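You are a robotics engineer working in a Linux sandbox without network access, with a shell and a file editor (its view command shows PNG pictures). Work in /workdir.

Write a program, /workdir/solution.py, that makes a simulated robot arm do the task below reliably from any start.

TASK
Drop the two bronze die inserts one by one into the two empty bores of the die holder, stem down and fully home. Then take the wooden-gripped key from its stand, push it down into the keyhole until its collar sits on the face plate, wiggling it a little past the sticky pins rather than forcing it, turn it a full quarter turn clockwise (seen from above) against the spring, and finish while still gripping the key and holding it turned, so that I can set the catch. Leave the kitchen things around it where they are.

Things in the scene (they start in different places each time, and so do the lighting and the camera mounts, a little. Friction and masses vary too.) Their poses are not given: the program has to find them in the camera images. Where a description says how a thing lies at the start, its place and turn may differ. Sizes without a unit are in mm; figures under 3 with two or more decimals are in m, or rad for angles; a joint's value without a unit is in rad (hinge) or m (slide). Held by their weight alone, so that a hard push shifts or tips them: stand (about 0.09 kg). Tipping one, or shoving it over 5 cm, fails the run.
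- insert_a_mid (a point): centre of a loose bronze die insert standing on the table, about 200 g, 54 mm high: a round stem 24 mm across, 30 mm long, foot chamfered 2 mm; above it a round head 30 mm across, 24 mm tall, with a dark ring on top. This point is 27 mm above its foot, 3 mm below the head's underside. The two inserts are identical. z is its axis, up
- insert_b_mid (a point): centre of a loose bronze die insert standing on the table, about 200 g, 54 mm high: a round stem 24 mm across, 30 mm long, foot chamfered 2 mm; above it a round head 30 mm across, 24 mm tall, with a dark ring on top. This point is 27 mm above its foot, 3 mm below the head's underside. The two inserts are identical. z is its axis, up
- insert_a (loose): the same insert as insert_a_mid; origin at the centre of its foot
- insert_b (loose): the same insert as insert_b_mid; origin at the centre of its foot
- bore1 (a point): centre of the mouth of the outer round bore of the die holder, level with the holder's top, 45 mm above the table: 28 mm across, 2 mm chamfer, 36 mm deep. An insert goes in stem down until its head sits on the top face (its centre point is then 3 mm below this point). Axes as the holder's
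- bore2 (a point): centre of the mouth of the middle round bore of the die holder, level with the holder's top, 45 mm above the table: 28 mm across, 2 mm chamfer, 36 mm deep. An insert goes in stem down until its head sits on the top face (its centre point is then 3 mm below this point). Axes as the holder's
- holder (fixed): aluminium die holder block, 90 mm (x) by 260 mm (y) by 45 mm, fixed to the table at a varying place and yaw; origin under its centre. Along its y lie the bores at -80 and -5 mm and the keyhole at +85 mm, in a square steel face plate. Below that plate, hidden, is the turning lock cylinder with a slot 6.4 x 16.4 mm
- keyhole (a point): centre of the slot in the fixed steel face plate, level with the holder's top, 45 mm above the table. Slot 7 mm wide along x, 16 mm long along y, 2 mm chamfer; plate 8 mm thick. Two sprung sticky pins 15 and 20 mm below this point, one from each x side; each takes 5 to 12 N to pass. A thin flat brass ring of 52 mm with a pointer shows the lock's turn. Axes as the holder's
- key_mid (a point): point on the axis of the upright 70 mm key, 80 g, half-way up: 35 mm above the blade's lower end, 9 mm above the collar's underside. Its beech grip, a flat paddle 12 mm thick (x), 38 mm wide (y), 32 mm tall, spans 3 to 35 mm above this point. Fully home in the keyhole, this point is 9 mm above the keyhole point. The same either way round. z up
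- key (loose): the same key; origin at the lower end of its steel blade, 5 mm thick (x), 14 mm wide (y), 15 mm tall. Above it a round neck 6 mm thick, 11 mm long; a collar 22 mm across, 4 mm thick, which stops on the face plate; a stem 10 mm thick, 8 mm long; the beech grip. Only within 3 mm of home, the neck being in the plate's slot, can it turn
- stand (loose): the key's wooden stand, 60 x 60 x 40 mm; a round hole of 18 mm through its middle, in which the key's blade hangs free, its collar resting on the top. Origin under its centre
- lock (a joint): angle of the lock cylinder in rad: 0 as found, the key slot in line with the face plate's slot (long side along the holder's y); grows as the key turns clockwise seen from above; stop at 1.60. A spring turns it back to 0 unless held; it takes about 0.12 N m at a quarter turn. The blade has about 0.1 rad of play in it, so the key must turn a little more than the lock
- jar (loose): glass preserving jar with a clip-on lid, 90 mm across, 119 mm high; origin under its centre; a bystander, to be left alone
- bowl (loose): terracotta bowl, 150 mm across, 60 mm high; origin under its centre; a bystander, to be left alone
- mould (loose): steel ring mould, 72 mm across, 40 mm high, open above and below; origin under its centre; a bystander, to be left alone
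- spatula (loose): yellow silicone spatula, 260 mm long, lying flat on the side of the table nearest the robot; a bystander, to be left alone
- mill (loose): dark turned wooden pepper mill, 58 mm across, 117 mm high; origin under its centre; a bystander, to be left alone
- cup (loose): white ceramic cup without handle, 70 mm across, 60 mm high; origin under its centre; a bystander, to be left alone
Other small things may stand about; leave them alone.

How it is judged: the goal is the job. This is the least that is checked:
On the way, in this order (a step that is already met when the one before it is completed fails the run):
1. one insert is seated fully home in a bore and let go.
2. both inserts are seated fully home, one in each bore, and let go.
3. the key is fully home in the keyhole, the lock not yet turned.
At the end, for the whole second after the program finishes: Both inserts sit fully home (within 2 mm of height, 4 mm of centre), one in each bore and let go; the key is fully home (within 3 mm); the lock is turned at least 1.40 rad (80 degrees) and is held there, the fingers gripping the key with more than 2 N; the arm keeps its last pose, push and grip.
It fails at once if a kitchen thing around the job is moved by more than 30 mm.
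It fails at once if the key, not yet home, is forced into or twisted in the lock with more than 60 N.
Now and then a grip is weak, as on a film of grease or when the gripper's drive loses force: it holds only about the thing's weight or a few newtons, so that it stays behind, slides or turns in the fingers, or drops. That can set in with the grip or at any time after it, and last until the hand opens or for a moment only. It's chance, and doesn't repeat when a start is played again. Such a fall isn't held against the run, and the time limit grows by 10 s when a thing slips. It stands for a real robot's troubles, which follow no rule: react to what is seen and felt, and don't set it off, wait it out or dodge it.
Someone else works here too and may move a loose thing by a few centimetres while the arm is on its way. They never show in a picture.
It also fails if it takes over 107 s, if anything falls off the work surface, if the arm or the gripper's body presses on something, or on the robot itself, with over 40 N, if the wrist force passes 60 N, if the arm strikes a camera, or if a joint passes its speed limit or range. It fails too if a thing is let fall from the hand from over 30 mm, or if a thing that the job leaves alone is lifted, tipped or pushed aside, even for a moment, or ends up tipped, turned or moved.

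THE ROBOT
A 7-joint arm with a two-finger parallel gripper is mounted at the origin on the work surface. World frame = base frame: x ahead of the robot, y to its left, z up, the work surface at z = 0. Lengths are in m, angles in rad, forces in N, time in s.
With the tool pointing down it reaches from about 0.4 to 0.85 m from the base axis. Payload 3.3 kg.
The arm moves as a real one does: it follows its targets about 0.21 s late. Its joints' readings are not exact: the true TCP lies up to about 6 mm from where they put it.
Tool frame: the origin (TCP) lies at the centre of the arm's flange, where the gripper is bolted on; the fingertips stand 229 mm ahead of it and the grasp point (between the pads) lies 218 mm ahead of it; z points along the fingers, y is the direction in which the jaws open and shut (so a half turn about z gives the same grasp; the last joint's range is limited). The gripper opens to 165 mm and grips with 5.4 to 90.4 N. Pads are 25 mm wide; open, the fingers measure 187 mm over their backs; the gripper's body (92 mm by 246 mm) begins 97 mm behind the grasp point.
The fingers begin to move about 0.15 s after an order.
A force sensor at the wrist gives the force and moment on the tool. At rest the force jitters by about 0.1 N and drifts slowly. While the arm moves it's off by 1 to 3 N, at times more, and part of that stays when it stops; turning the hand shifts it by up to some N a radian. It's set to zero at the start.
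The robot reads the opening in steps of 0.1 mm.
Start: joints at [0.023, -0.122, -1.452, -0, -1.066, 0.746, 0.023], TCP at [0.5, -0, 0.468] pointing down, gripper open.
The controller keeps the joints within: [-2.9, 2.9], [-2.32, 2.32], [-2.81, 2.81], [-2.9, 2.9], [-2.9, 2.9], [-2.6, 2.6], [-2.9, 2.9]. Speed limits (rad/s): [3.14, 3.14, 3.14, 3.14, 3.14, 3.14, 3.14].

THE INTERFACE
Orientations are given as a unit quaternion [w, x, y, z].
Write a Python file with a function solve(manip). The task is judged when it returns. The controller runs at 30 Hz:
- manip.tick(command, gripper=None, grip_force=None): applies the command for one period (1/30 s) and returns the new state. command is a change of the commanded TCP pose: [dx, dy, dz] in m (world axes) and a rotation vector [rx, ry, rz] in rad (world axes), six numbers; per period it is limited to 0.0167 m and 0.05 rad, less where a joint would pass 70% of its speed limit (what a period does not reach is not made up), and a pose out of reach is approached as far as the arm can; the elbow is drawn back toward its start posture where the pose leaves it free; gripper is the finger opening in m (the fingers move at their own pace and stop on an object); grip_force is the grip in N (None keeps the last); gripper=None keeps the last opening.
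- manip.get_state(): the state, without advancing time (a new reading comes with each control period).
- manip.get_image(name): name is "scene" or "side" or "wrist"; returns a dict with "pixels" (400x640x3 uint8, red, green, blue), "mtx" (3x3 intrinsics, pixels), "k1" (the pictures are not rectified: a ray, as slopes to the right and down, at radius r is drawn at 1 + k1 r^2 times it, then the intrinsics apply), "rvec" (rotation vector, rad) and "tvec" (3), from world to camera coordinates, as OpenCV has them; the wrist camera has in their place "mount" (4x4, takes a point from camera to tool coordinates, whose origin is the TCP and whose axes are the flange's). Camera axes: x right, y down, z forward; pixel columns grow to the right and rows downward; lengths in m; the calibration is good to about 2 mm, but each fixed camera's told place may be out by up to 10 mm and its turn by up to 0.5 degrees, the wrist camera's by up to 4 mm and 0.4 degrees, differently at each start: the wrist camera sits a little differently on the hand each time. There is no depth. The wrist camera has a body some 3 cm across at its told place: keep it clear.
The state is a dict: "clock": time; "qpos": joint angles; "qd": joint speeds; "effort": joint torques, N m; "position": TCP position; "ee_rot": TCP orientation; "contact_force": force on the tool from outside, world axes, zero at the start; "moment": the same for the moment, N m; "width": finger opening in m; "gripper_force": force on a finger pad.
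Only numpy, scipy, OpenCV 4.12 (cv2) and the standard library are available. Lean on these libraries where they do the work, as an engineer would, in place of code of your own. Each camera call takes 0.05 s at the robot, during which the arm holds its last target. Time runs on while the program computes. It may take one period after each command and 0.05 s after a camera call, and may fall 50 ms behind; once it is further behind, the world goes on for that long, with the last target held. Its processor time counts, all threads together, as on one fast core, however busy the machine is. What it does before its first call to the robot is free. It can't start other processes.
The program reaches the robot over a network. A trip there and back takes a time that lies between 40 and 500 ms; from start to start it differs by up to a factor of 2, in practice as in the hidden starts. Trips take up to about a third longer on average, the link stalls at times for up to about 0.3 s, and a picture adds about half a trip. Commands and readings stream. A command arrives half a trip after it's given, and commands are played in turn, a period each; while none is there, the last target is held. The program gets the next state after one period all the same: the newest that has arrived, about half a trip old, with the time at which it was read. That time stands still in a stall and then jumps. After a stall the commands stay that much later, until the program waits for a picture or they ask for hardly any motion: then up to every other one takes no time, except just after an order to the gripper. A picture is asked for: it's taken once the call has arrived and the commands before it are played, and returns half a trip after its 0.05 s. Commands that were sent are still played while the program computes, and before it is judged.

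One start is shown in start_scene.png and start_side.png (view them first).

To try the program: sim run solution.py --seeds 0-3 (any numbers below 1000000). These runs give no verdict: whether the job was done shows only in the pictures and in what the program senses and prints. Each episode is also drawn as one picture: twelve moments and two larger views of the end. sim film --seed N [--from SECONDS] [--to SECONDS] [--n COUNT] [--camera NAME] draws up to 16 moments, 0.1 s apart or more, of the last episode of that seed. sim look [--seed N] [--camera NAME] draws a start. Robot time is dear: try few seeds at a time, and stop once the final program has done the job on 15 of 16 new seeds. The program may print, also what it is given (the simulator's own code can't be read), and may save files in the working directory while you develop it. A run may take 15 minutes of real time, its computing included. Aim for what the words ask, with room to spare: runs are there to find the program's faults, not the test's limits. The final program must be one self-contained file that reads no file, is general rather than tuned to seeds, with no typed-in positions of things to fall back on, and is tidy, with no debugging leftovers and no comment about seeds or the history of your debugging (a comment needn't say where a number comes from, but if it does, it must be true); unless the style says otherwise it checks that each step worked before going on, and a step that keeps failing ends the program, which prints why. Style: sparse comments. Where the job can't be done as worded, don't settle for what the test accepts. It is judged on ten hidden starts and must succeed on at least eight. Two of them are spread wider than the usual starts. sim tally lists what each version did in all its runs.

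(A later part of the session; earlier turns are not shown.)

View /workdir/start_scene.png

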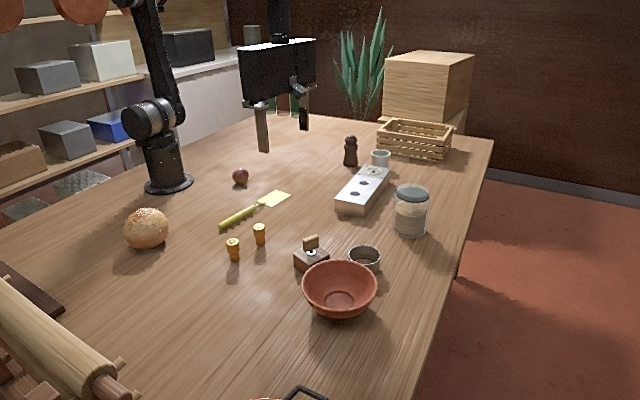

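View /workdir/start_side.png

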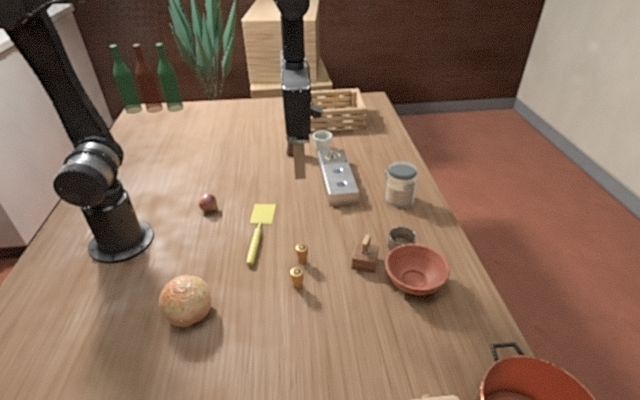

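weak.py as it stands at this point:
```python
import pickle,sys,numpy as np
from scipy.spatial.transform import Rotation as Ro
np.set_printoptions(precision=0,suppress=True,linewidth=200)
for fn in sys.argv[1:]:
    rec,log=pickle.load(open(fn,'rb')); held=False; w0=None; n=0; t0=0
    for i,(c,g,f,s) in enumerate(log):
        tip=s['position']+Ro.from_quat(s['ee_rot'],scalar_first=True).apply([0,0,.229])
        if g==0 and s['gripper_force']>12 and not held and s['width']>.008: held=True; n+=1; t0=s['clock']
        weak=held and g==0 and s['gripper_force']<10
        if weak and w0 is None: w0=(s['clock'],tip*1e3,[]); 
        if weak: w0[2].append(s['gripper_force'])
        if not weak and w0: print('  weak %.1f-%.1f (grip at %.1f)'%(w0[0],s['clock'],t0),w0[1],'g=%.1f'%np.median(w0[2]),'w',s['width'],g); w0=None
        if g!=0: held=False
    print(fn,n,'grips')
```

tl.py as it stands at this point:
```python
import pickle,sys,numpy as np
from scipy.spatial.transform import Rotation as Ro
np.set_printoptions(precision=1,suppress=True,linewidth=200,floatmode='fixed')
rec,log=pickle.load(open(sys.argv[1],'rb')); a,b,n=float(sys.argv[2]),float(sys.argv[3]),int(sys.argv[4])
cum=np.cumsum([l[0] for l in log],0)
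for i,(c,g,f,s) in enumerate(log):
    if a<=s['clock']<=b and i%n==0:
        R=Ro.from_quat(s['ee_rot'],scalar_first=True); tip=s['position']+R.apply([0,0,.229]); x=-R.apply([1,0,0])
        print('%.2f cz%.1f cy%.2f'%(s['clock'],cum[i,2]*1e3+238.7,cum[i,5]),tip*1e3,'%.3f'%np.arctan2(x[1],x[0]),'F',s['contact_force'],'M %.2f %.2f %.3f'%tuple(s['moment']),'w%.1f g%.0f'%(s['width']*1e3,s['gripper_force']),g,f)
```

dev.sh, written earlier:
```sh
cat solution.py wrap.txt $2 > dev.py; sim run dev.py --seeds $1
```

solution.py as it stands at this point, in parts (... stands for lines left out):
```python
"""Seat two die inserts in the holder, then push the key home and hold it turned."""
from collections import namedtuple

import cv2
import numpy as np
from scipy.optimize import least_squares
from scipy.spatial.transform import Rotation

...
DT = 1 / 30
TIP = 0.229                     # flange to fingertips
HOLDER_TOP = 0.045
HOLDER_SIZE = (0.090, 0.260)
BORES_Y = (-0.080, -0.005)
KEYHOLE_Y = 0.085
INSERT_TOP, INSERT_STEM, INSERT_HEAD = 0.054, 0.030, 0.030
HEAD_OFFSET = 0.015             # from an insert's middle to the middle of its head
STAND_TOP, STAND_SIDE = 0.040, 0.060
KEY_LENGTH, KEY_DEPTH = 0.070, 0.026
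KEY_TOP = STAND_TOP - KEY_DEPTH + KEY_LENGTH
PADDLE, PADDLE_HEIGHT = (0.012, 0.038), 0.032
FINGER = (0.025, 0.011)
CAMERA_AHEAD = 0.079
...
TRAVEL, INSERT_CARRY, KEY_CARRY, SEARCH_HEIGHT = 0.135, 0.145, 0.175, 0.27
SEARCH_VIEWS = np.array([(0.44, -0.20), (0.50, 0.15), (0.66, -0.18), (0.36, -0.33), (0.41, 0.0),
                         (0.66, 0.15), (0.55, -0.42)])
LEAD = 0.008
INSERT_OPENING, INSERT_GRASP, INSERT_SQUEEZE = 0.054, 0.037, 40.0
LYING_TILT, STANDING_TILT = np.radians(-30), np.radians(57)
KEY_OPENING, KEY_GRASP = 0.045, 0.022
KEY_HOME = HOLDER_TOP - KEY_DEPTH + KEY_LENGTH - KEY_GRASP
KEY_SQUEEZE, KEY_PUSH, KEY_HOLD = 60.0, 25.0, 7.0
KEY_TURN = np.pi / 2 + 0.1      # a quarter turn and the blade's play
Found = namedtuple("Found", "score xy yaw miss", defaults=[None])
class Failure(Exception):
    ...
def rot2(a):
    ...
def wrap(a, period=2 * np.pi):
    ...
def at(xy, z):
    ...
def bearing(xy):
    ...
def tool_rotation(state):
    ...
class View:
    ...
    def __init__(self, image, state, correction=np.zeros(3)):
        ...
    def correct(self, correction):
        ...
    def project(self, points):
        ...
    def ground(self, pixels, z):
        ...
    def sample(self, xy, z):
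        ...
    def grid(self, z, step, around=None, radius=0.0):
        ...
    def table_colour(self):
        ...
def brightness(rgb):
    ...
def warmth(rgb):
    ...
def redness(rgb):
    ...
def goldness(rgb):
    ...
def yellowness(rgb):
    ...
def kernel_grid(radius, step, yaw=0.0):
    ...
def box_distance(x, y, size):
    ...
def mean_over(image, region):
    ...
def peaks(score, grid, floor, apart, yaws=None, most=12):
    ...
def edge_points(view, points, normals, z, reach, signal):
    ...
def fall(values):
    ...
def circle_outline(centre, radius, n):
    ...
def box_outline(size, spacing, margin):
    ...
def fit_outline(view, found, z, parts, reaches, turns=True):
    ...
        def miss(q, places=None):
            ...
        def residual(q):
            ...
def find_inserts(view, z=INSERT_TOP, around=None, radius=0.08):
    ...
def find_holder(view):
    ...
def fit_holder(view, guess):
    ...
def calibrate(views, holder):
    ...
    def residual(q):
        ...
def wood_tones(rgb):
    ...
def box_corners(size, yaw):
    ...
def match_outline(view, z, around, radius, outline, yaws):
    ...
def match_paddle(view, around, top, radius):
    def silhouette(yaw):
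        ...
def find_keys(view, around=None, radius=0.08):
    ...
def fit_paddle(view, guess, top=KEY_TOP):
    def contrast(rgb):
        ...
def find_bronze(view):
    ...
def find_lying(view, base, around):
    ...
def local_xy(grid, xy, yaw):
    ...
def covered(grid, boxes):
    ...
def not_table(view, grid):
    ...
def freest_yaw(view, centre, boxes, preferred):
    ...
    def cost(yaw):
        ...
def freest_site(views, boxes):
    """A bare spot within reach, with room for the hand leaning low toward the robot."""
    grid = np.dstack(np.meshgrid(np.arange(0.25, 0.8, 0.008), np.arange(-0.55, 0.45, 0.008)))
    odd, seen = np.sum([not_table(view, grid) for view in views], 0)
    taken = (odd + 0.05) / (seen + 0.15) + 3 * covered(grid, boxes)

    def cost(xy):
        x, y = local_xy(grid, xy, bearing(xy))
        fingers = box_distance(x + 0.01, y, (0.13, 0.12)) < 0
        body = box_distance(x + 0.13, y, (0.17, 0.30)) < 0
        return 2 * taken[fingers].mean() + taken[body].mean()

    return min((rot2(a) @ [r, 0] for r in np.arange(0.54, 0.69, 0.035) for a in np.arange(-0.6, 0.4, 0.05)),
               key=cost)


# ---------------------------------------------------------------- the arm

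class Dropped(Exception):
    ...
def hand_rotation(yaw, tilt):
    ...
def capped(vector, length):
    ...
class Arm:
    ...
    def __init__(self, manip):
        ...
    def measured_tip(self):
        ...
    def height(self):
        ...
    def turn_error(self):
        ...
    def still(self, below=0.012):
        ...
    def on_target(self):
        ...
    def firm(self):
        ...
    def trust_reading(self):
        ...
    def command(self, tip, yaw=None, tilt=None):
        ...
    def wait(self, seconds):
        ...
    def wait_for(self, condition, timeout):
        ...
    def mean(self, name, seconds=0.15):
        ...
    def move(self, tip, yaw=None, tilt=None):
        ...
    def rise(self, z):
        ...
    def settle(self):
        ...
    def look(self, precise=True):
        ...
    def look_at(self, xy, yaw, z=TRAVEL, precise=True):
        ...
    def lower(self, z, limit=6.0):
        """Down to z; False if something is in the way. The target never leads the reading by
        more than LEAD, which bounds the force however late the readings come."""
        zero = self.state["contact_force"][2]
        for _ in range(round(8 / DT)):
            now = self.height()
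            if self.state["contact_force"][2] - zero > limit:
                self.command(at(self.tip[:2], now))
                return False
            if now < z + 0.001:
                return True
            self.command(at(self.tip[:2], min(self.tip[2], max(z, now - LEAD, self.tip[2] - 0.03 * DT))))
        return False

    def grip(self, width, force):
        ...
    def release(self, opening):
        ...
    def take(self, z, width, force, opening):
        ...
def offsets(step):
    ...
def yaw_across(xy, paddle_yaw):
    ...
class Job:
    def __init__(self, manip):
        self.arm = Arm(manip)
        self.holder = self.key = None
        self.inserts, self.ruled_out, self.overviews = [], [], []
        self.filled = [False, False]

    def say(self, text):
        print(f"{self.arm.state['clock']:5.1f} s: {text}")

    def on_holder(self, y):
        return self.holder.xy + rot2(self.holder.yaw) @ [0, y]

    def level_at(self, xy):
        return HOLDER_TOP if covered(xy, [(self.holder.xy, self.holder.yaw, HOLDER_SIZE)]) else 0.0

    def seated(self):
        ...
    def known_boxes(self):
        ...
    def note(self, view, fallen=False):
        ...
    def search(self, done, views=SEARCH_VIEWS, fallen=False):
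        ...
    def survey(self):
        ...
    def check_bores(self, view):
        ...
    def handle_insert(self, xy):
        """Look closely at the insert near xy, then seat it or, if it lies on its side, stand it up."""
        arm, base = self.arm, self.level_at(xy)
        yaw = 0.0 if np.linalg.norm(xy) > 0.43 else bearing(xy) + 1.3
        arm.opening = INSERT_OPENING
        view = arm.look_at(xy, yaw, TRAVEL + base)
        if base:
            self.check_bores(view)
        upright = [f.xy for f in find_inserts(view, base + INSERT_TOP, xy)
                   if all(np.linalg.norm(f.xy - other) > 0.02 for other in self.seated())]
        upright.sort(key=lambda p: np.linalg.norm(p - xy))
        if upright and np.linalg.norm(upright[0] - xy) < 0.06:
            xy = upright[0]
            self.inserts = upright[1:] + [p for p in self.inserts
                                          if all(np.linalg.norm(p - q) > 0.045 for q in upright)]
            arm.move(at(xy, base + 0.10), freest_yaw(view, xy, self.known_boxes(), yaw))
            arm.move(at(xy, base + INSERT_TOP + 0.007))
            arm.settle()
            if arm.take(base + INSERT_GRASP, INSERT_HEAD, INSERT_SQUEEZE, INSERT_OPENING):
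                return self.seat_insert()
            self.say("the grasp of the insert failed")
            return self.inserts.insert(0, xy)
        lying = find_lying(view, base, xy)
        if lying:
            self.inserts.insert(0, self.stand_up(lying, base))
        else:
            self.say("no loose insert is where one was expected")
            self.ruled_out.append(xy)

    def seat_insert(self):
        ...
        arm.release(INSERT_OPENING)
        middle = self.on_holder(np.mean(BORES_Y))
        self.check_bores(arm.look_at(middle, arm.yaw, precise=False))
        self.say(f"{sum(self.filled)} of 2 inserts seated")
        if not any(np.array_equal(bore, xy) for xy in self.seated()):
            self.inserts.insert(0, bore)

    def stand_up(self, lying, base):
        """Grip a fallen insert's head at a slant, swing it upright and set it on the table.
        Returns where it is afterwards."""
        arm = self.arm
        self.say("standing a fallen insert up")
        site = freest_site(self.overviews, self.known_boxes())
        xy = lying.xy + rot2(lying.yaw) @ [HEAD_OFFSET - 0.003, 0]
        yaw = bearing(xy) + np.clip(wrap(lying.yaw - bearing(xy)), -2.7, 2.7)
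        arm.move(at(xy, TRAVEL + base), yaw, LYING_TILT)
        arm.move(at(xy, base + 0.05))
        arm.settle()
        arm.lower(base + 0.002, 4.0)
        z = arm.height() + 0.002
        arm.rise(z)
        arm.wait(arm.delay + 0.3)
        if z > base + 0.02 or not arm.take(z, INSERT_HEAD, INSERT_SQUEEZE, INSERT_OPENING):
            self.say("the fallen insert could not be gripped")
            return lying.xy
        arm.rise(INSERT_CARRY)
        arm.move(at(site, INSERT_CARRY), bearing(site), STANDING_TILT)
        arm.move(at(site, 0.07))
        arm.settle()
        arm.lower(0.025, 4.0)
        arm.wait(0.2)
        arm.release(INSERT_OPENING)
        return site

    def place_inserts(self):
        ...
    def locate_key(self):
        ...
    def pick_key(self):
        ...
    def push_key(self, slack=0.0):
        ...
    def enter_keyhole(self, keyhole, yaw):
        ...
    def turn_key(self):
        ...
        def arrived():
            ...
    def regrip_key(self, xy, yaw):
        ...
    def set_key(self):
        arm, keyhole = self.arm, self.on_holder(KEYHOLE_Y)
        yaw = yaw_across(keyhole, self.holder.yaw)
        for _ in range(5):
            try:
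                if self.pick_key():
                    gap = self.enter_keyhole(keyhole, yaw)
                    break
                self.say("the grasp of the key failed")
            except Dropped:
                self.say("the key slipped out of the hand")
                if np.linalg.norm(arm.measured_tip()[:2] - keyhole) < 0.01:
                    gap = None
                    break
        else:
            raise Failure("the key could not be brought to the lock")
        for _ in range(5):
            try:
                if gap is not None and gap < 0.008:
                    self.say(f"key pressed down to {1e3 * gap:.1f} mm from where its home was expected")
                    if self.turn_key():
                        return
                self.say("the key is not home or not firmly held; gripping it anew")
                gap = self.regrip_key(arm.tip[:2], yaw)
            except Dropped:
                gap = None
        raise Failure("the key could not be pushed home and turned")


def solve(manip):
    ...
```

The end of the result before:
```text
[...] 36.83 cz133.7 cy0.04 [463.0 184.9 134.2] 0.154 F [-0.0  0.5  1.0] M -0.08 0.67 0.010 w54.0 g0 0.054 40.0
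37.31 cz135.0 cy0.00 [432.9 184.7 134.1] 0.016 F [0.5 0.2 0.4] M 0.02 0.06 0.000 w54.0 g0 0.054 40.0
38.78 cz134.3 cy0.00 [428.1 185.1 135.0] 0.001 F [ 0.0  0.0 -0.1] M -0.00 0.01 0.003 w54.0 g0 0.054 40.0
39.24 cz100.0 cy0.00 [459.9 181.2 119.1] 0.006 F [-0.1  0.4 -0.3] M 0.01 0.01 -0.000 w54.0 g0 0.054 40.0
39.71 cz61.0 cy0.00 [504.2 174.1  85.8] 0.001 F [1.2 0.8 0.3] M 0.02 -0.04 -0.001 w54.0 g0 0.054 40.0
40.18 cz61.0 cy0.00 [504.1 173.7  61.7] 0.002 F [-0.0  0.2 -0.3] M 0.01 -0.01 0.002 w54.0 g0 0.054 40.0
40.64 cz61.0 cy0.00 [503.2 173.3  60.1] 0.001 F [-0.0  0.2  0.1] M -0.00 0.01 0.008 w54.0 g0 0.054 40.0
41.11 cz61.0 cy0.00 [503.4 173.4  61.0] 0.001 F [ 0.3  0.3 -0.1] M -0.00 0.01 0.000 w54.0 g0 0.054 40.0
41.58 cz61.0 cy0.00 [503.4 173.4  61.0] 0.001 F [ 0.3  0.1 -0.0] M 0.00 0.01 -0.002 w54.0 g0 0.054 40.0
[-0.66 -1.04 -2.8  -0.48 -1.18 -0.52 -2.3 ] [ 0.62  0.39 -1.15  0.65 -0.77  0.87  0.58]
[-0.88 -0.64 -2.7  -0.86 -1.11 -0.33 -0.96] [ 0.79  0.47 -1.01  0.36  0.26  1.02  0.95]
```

```bash
cd /workdir; python3 - <<'E'
s=open('solution.py').read()
def rep(a,b):
    global s
    assert s.count(a)==1,(a,s.count(a)); s=s.replace(a,b)
rep("np.arange(0.54, 0.69, 0.035) for a in np.arange(-0.6, 0.4, 0.05))","(0.62, 0.66, 0.70) for a in np.arange(-0.7, 0.4, 0.04))")
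rep('''        zero = self.state["contact_force"][2]
        for _ in range(round(8''','''        zero = min(self.state["contact_force"][2], 4.0)
        for _ in range(round(8''')
rep("arm.move(at(xy, base + 0.05))","arm.move(at(xy, max(base + 0.045, 0.065)))")
rep('''        if lying:
            self.inserts.insert(0, self.stand_up(lying, base))
        else:
            self.say("no loose insert is where one was expected")
            self.ruled_out.append(xy)
''','''        if not lying:
            self.setback("no loose insert is where one was expected")
            return self.ruled_out.append(xy)
        head = local_xy(lying.xy + rot2(lying.yaw) @ [HEAD_OFFSET, 0], self.holder.xy, self.holder.yaw)
        if not base and box_distance(*head, HOLDER_SIZE) < 0.04:
            self.inserts.insert(0, self.pull_clear(lying))
        else:
            self.inserts.insert(0, self.stand_up(lying, base))
''')
rep('''    def stand_up(self''','''    def pull_clear(self, lying):
        """Draw a fallen insert away from the holder's side. Returns where it is afterwards."""
        arm = self.arm
        self.say("drawing a fallen insert away from the holder")
        local = local_xy(lying.xy, self.holder.xy, self.holder.yaw)
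        gaps = np.abs(local) - np.array(HOLDER_SIZE) / 2
        away = rot2(self.holder.yaw) @ (np.sign(local) * np.eye(2)[gaps.argmax()])
        xy = lying.xy + away * max(0.017 - gaps.max(), 0)
        arm.opening = 0.075
        arm.move(at(xy, 0.10), wrap(bearing(away), np.pi))
        arm.move(at(xy, 0.065))
        arm.settle()
        if not arm.lower(0.012):
            self.setback("the fallen insert could not be reached")
            return lying.xy
        arm.opening, arm.squeeze = 0.0, 10.0
        arm.wait(0.6)
        arm.move(at(xy + 0.05 * away, 0.013))
        arm.release(0.075)
        return lying.xy + 0.05 * away

    def stand_up(self''')
rep('''    def on_holder(self''','''    def setback(self, text):
        self.say(text)
        self.setbacks[text] += 1
        if self.setbacks[text] >= 3:
            raise Failure(f"three times over, {text}")

    def on_holder(self''')
rep("        self.filled = [False, False]\n","        self.filled = [False, False]\n        self.setbacks = Counter()\n")
rep("import namedtuple","import Counter, namedtuple")
for t in ("the grasp of the insert failed","the fallen insert could not be gripped","the grasp of the key failed"): rep(f'self.say("{t}")',f'self.setback("{t}")')
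open('solution.py','w').write(s)
E
sed -i "s/st\['at'\]=rng.integers(1,3)/st['at']=rng.integers(1,3) if abs(self.holder.xy[1]-.18)>.003 else 2/; s/d=rng.uniform(.2,.8)\*np.linalg.norm(start-self.holder.xy)/d=(rng.uniform(.2,.7)*np.linalg.norm(start-self.holder.xy) if abs(self.holder.xy[1]-.18)>.003 else .232)/" ex3.txt
sh dev.sh 13 ex3.txt | cut -c1-200; sh dev.sh 16-18 ex3.txt | cut -c1-200
```

```text
seed 13: ran (73.19 s, 0.47 s of it while the program computed)
  peaks (forces smoothed over 0.04 s; joint_speed as a share of its limit): {'wrist_N': 17.91, 'joint_speed': 0.62}; upsets: ['insert_a was moved 32 mm at 7.4 s']
  printed:
    d/run_d2df66.pkl
      6.1 s: holder found at [0.521 0.18 ]
     20.1 s: 1 of 2 inserts seated
    TEST drop [ 0.49504017 -0.03766787  0.145     ]
     29.0 s: the insert slipped out of the hand
     31.9 s: drawing a fallen insert away from the holder
     52.6 s: 2 of 2 inserts seated
     67.8 s: key pressed down to -0.6 mm from where its home was expected
     71.8 s: key turned 1.67 rad against 0.20 N m
     71.8 s: done: holding the key turned
seed 13 drawn, picture: /workdir/pics/film_23_13.png
1 run
seed 16: ran (100.67 s, 0.6 s of it while the program computed)
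  peaks (forces smoothed over 0.04 s; joint_speed as a share of its limit): {'wrist_N': 20.15, 'joint_speed': 0.59}; upsets: ['insert_a was moved 20 mm at 24.7 s']
  printed:
    d/run_3a075c.pkl
      8.1 s: holder found at [0.633 0.18 ]
     22.7 s: 1 of 2 inserts seated
    TEST drop [ 0.52842032 -0.21952678  0.145     ]
     33.2 s: the insert slipped out of the hand
     38.1 s: standing a fallen insert up
     78.5 s: 2 of 2 inserts seated
     95.0 s: key pressed down to 0.2 mm from where its home was expected
     99.2 s: key turned 1.67 rad against 0.22 N m
     99.2 s: done: holding the key turned
seed 17: ran (125.7 s, 0.66 s of it while the program computed)
  peaks (forces smoothed over 0.04 s; joint_speed as a share of its limit): {'wrist_N': 29.43, 'joint_speed': 0.58}
  printed:
    d/run_5511c8.pkl
      8.3 s: holder found at [0.54  0.128]
     22.4 s: 1 of 2 inserts seated
    TEST drop [ 0.39187579 -0.22103835  0.145     ]
     32.4 s: the insert slipped out of the hand
     35.6 s: standing a fallen insert up
     75.9 s: 2 of 2 inserts seated
     91.8 s: key pressed down to -0.5 mm from where its home was expected
     97.5 s: key turned 1.67 rad against 0.05 N m
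     97.5 s: the key is not home or not firmly held; gripping it anew
    105.8 s: key pressed down to 3.7 mm from where its home was expected
    111.2 s: key turned 1.67 rad against 0.04 N m
    111.2 s: the key is not home or not firmly held; gripping it anew
    120.0 s: key pressed down to 3.8 mm from where its home was expected
    124.2 s: key turned 1.66 rad against 0.08 N m
    124.2 s: done: holding the key turned
seed 18: ran (104.08 s, 0.74 s of it while the program computed)
  peaks (forces smoothed over 0.04 s; joint_speed as a share of its limit): {'wrist_N': 16.47, 'joint_speed': 0.59}; upsets: ['insert_a was moved 35 mm at 9.9 s']
  printed:
    d/run_44d421.pkl
      8.0 s: holder found at [0.587 0.18 ]
     25.4 s: 1 of 2 inserts seated
     30.6 s: no loose insert is where one was expected
    TEST drop [ 0.47475874 -0.06820871  0.145     ]
     43.9 s: the insert slipped out of the hand
     46.7 s: standing a fallen insert up
     84.4 s: 2 of 2 inserts seated
     98.8 s: key pressed down to -0.0 mm from where its home was expected
    102.7 s: key turned 1.67 rad against 0.22 N m
    102.7 s: done: holding the key turned
seed 16 drawn, picture: /workdir/pics/film_26_16.png
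seed 17 drawn, picture: /workdir/pics/film_26_17.png
seed 18 drawn, picture: /workdir/pics/film_26_18.png
3 run
```

```bash
cd /workdir; python3 weak.py d/run_5511c8.pkl d/run_44d421.pkl d/run_3a075c.pkl; python3 tl.py d/run_5511c8.pkl 87 98 7;  python3 tl.py d/run_5511c8.pkl 117 125 7; python3 - <<'E'
import pickle,numpy as np,cv2
for f,t,p in (('d2df66',7.4,(.4868,-.2523)),):
    rec,log=pickle.load(open(f'/workdir/d/run_{f}.pkl','rb'))
    for c,g,_,s in log[::2]:
        if abs(s['clock']-t)<.15: q=s['position']-[0,0,.218]; print(f,round(s['clock'],2),q.round(3),np.linalg.norm(q-[*p,.027]).round(3))
rec,log=pickle.load(open(f'/workdir/d/run_44d421.pkl','rb'))
cv2.imwrite('d/m1.png',np.hstack([r[1]['pixels'][:300,:,::-1] for r in rec if 29<r[2]['clock']<36][:3]))
E
```

View /workdir/d/m1.png

View /workdir/pics/film_26_17.png

```text
  weak 32.0-32.5 (grip at 32.0) [ 390. -231.  147.] g=0.0 w 0.007128 0.054
  weak 92.2-100.0 (grip at 83.2) [546. 213.  65.] g=2.5 w 0.011988 0.045
d/run_5511c8.pkl 8 grips
d/run_44d421.pkl 6 grips
  weak 32.8-33.2 (grip at 32.7) [ 527. -231.  146.] g=0.0 w 0.007128 0.054
d/run_3a075c.pkl 6 grips
87.22 cz89.5 cy1.50 [546.6 213.2 100.3] 1.498 F [-0.3 -0.8 -0.6] M 0.02 -0.02 0.036 w11.8 g60 0.0 60.0
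87.46 cz89.5 cy1.50 [546.2 213.2  99.4] 1.498 F [-0.4 -0.8 -0.8] M 0.03 -0.00 0.037 w11.8 g60 0.0 60.0
87.68 cz85.7 cy1.50 [546.0 213.1  99.1] 1.498 F [-0.6 -0.8 -0.9] M 0.03 -0.01 0.033 w11.8 g60 0.0 60.0
87.92 cz83.1 cy1.50 [546.0 213.1  97.4] 1.498 F [-0.6 -1.1 -0.8] M 0.02 -0.02 0.047 w11.8 g60 0.0 60.0
88.16 cz80.1 cy1.50 [545.9 213.0  94.2] 1.498 F [-0.6 -0.6 -0.3] M 0.03 -0.02 0.035 w11.8 g60 0.0 60.0
88.38 cz77.6 cy1.50 [546.1 213.2  91.8] 1.498 F [-0.4 -0.4 -0.0] M 0.21 0.00 0.029 w11.8 g60 0.0 60.0
88.62 cz74.7 cy1.50 [546.2 213.3  88.9] 1.498 F [-1.0  0.3  0.1] M 0.28 -0.03 0.029 w11.8 g60 0.0 60.0
88.85 cz72.1 cy1.50 [546.1 213.3  86.3] 1.498 F [-0.5  0.2  0.0] M 0.38 -0.05 0.037 w11.8 g60 0.0 60.0
89.09 cz69.3 cy1.50 [546.1 213.3  83.4] 1.498 F [-0.5  1.0  1.2] M 0.45 -0.05 0.028 w11.8 g60 0.0 60.0
89.33 cz67.3 cy1.50 [546.0 213.3  80.8] 1.498 F [-1.1  1.2  2.2] M 0.60 0.11 0.029 w11.8 g60 0.0 60.0
89.55 cz66.5 cy1.49 [545.4 213.3  79.2] 1.498 F [-2.2  2.3  3.6] M 0.93 0.38 0.039 w11.8 g60 0.0 60.0
89.79 cz64.1 cy1.46 [544.9 213.3  76.9] 1.508 F [-2.3  3.0  3.1] M 1.09 0.54 0.031 w11.8 g60 0.0 60.0
90.02 cz62.2 cy1.52 [545.3 213.3  75.0] 1.475 F [-1.8  1.8  2.6] M 0.64 0.43 0.027 w11.8 g60 0.0 60.0
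90.25 cz60.3 cy1.53 [545.8 213.3  73.1] 1.477 F [-1.0  1.4  2.6] M 0.56 0.19 0.027 w11.8 g60 0.0 60.0
90.49 cz58.7 cy1.46 [545.9 213.2  71.4] 1.525 F [-1.4  1.1  2.9] M 0.51 0.20 0.026 w11.8 g60 0.0 60.0
90.72 cz56.7 cy1.48 [546.0 213.1  69.4] 1.506 F [-2.1  1.5  2.9] M 0.58 0.31 0.032 w11.8 g60 0.0 60.0
90.94 cz54.9 cy1.52 [545.9 213.1  67.8] 1.470 F [-1.8  1.5  3.9] M 0.68 0.38 0.043 w11.8 g60 0.0 60.0
91.18 cz53.5 cy1.50 [545.9 213.1  66.6] 1.494 F [-2.8  1.6  8.7] M 0.68 0.61 -0.015 w11.8 g60 0.0 60.0
91.40 cz53.0 cy1.50 [545.9 213.1  66.5] 1.502 F [-4.1  1.0 14.5] M 0.52 1.02 -0.018 w11.8 g60 0.0 60.0
91.65 cz53.3 cy1.50 [545.9 213.1  66.5] 1.499 F [-5.2  0.7 18.3] M 0.42 1.27 0.033 w11.8 g60 0.0 60.0
91.88 cz55.5 cy1.50 [545.9 213.1  66.5] 1.499 F [-5.6  0.6 19.3] M 0.40 1.33 0.042 w11.8 g60 0.0 15.0
92.12 cz55.5 cy1.50 [546.1 213.1  66.4] 1.499 F [-4.6  0.6 15.4] M 0.32 0.97 0.034 w12.0 g15 0.0 15.0
92.36 cz55.5 cy1.45 [546.0 211.7  64.2] 1.498 F [-0.8 -0.9  0.0] M 0.04 0.05 0.037 w12.0 g3 0.0 15.0
92.59 cz55.5 cy1.27 [546.0 211.8  64.2] 1.486 F [-0.3 -1.0  0.1] M 0.05 0.01 0.049 w12.0 g3 0.0 15.0
92.83 cz55.5 cy1.20 [545.8 212.1  64.2] 1.369 F [-2.2 -0.1  0.2] M 0.09 0.25 0.070 w12.1 g3 0.0 15.0
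93.05 cz55.5 cy1.20 [545.8 212.1  64.2] 1.249 F [-1.4 -0.3  0.3] M 0.10 0.30 0.069 w12.2 g3 0.0 15.0
93.29 cz55.5 cy1.19 [545.7 212.3  64.1] 1.205 F [-1.8 -0.5 -0.1] M 0.08 0.26 0.080 w12.1 g3 0.0 60.0
93.51 cz55.5 cy1.17 [545.6 212.4  64.1] 1.198 F [-1.1 -0.5  0.3] M 0.06 0.21 0.073 w12.1 g3 0.0 60.0
93.75 cz55.5 cy1.11 [545.6 212.6  64.1] 1.184 F [-1.4 -0.4  0.5] M 0.04 0.17 0.073 w12.0 g3 0.0 60.0
93.99 cz55.5 cy1.03 [545.6 212.7  64.1] 1.166 F [-1.1 -0.4 -0.2] M -0.00 0.07 0.069 w12.0 g3 0.0 60.0
94.21 cz55.5 cy0.91 [545.7 213.0  64.5] 1.125 F [-0.9 -0.3  0.1] M 0.04 0.10 0.069 w12.1 g3 0.0 60.0
94.46 cz55.5 cy0.77 [545.8 213.1  64.6] 1.042 F [-1.0 -0.3  0.2] M 0.05 0.09 0.087 w12.2 g3 0.0 60.0
94.69 cz55.5 cy0.61 [545.8 213.1  64.6] 0.933 F [-0.9  0.2 -0.2] M 0.06 0.08 0.084 w12.7 g3 0.0 60.0
94.92 cz55.5 cy0.45 [545.8 213.1  64.7] 0.798 F [-0.7  0.9  0.1] M 0.05 0.06 0.085 w14.0 g3 0.0 60.0
95.16 cz55.5 cy0.29 [545.8 213.1  64.7] 0.646 F [-0.2 -0.6  0.0] M 0.07 0.06 0.083 w16.0 g3 0.0 60.0
95.38 cz55.5 cy0.15 [545.9 213.1  64.7] 0.496 F [-0.8  0.3 -0.2] M 0.06 0.06 0.082 w18.0 g3 0.0 60.0
95.62 cz55.5 cy0.02 [545.9 213.1  64.7] 0.331 F [-0.3  0.6  0.0] M 0.04 0.05 0.080 w20.4 g3 0.0 60.0
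95.85 cz55.5 cy-0.07 [545.9 213.1  64.7] 0.183 F [-0.7  0.2 -0.4] M 0.02 0.04 0.070 w22.8 g3 0.0 60.0
96.08 cz55.5 cy-0.13 [545.9 213.1  64.7] 0.055 F [-0.4  0.1  0.2] M 0.02 0.02 0.084 w24.9 g3 0.0 60.0
96.33 cz55.5 cy-0.16 [545.9 213.1  64.7] -0.048 F [ 0.8 -0.2 -0.1] M -0.01 0.01 0.082 w26.7 g3 0.0 60.0
96.56 cz55.5 cy-0.17 [545.9 213.1  64.7] -0.116 F [0.3 0.0 0.8] M -0.00 0.00 0.082 w27.9 g3 0.0 60.0
96.78 cz55.5 cy-0.17 [545.9 213.1  64.7] -0.153 F [-0.1 -0.1 -0.1] M -0.01 0.01 0.078 w28.5 g3 0.0 60.0
97.03 cz55.5 cy-0.17 [545.9 213.1  64.8] -0.169 F [ 0.5  0.0 -0.1] M -0.03 0.02 0.078 w28.7 g3 0.0 60.0
97.26 cz55.5 cy-0.17 [545.9 213.1  65.0] -0.173 F [ 0.4  0.1 -0.1] M -0.03 0.01 0.083 w28.8 g3 0.0 60.0
97.49 cz55.5 cy-0.17 [545.9 213.1  65.0] -0.173 F [ 0.5  0.4 -0.2] M -0.03 0.01 0.083 w28.8 g3 0.0 60.0
97.72 cz55.5 cy-0.15 [545.9 213.1  65.0] -0.173 F [ 0.3  0.1 -0.0] M -0.03 0.01 0.089 w28.8 g3 0.0 60.0
97.95 cz55.5 cy-0.04 [545.9 213.1  65.0] -0.166 F [ 0.3 -0.2 -0.4] M -0.03 0.01 0.080 w28.6 g3 0.0 60.0
117.08 cz56.3 cy1.54 [545.9 212.9  70.9] 1.490 F [-2.8 -1.9 14.1] M -0.31 0.55 0.091 w11.8 g60 0.0 60.0
117.32 cz55.8 cy1.48 [546.0 213.0  70.9] 1.520 F [-3.3 -1.9 15.4] M -0.26 0.69 -0.037 w11.8 g60 0.0 60.0
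117.56 cz55.3 cy1.46 [546.0 213.0  70.9] 1.518 F [-3.9 -2.1 15.4] M -0.36 0.81 0.107 w11.8 g60 0.0 60.0
117.78 cz54.9 cy1.53 [546.1 213.0  70.8] 1.476 F [-3.9 -1.9 17.5] M -0.37 0.85 0.114 w11.8 g60 0.0 60.0
118.00 cz54.4 cy1.52 [546.1 213.0  70.8] 1.486 F [-4.3 -1.8 20.5] M -0.36 0.95 -0.083 w11.8 g60 0.0 60.0
118.26 cz53.9 cy1.46 [546.2 213.1  70.8] 1.526 F [-5.0 -2.4 21.2] M -0.44 1.13 -0.076 w11.8 g60 0.0 60.0
118.47 cz53.4 cy1.49 [546.2 213.1  70.8] 1.501 F [-5.4 -2.4 21.3] M -0.52 1.20 0.134 w11.8 g60 0.0 60.0
118.72 cz53.0 cy1.54 [546.2 213.1  70.8] 1.475 F [-5.3 -2.9 26.2] M -0.55 1.29 0.116 w11.8 g60 0.0 60.0
118.96 cz53.0 cy1.49 [546.2 213.1  70.8] 1.512 F [-5.9 -2.8 27.5] M -0.55 1.42 -0.120 w11.8 g60 0.0 60.0
119.19 cz53.0 cy1.46 [546.2 213.1  70.8] 1.519 F [-6.4 -3.3 27.4] M -0.61 1.53 0.028 w11.8 g60 0.0 60.0
119.41 cz53.0 cy1.52 [546.3 213.2  70.8] 1.482 F [-6.0 -3.1 27.3] M -0.64 1.47 0.158 w11.8 g60 0.0 60.0
119.65 cz53.0 cy1.53 [546.3 213.2  70.8] 1.483 F [-6.0 -2.4 28.1] M -0.57 1.41 -0.051 w11.8 g60 0.0 60.0
119.76 cz55.8 cy1.49 [546.3 213.1  70.8] 1.506 F [-5.5 -2.8 28.3] M -0.53 1.45 -0.109 w11.8 g60 0.0 60.0
120.12 cz59.2 cy1.50 [546.3 213.1  70.8] 1.525 F [-6.4 -2.9 28.4] M -0.59 1.55 -0.075 w11.8 g60 0.0 15.0
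120.36 cz59.2 cy1.50 [546.2 213.3  70.6] 1.508 F [-6.7 -1.4 22.5] M -0.13 1.19 0.046 w12.0 g15 0.0 15.0
120.58 cz59.2 cy1.44 [546.2 213.3  70.6] 1.503 F [-2.7 -1.6 12.6] M -0.23 0.54 0.082 w12.0 g15 0.0 15.0
120.83 cz59.2 cy1.20 [546.2 213.3  70.7] 1.503 F [-2.0 -1.6 10.9] M -0.16 0.38 0.078 w12.0 g15 0.0 15.0
121.05 cz59.2 cy1.20 [546.2 213.4  70.7] 1.445 F [-2.2 -0.7 11.0] M 0.07 0.41 0.097 w12.0 g15 0.0 15.0
121.29 cz59.2 cy1.20 [545.9 213.6  70.6] 1.266 F [-2.7 -0.4 11.2] M 0.04 0.50 0.122 w12.0 g15 0.0 15.0
121.53 cz59.2 cy1.20 [545.9 213.6  70.6] 1.213 F [-2.5 -0.1 11.1] M 0.02 0.49 0.107 w12.0 g15 0.0 60.0
121.75 cz59.2 cy1.16 [545.9 213.6  70.6] 1.205 F [-2.5 -0.4 11.3] M 0.09 0.52 0.118 w11.8 g60 0.0 60.0
121.98 cz59.2 cy1.01 [545.9 213.6  70.6] 1.192 F [-2.7 -0.2 10.9] M 0.12 0.48 0.134 w11.8 g60 0.0 60.0
122.21 cz59.2 cy0.75 [545.9 213.6  70.6] 1.123 F [-2.3  0.3 11.2] M 0.11 0.47 0.135 w11.8 g60 0.0 60.0
122.46 cz59.2 cy0.43 [545.9 213.6  70.6] 0.926 F [-1.0 -0.6 11.5] M 0.02 0.43 0.144 w11.8 g60 0.0 60.0
122.69 cz59.2 cy0.13 [546.0 213.5  70.6] 0.649 F [-2.4  0.1 10.8] M -0.13 0.38 0.148 w11.8 g60 0.0 60.0
122.92 cz59.2 cy-0.08 [546.0 213.5  70.6] 0.353 F [-1.6 -1.0 11.1] M -0.24 0.40 0.160 w11.8 g60 0.0 60.0
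123.15 cz59.2 cy-0.17 [546.0 213.4  70.6] 0.094 F [-2.1 -0.7 11.8] M -0.27 0.47 0.159 w11.8 g60 0.0 60.0
123.38 cz59.2 cy-0.17 [545.9 213.4  70.6] -0.082 F [-0.9 -0.4 11.1] M -0.26 0.48 0.169 w11.8 g60 0.0 60.0
123.62 cz59.2 cy-0.17 [545.9 213.4  70.6] -0.152 F [-1.6 -1.1 11.2] M -0.24 0.49 0.161 w11.8 g60 0.0 60.0
123.84 cz59.2 cy-0.17 [545.9 213.4  70.6] -0.165 F [-1.5 -0.7 11.1] M -0.26 0.49 0.165 w11.8 g60 0.0 60.0
124.08 cz59.2 cy-0.17 [545.9 213.4  70.6] -0.167 F [-1.3 -1.2 11.1] M -0.26 0.49 0.163 w11.8 g60 0.0 60.0
d2df66 7.29 [0.473 0.042 0.146] 0.318
d2df66 7.37 [0.475 0.013 0.145] 0.29
d2df66 7.43 [ 0.478 -0.014  0.145] 0.266
d2df66 7.5 [ 0.481 -0.041  0.145] 0.242
```

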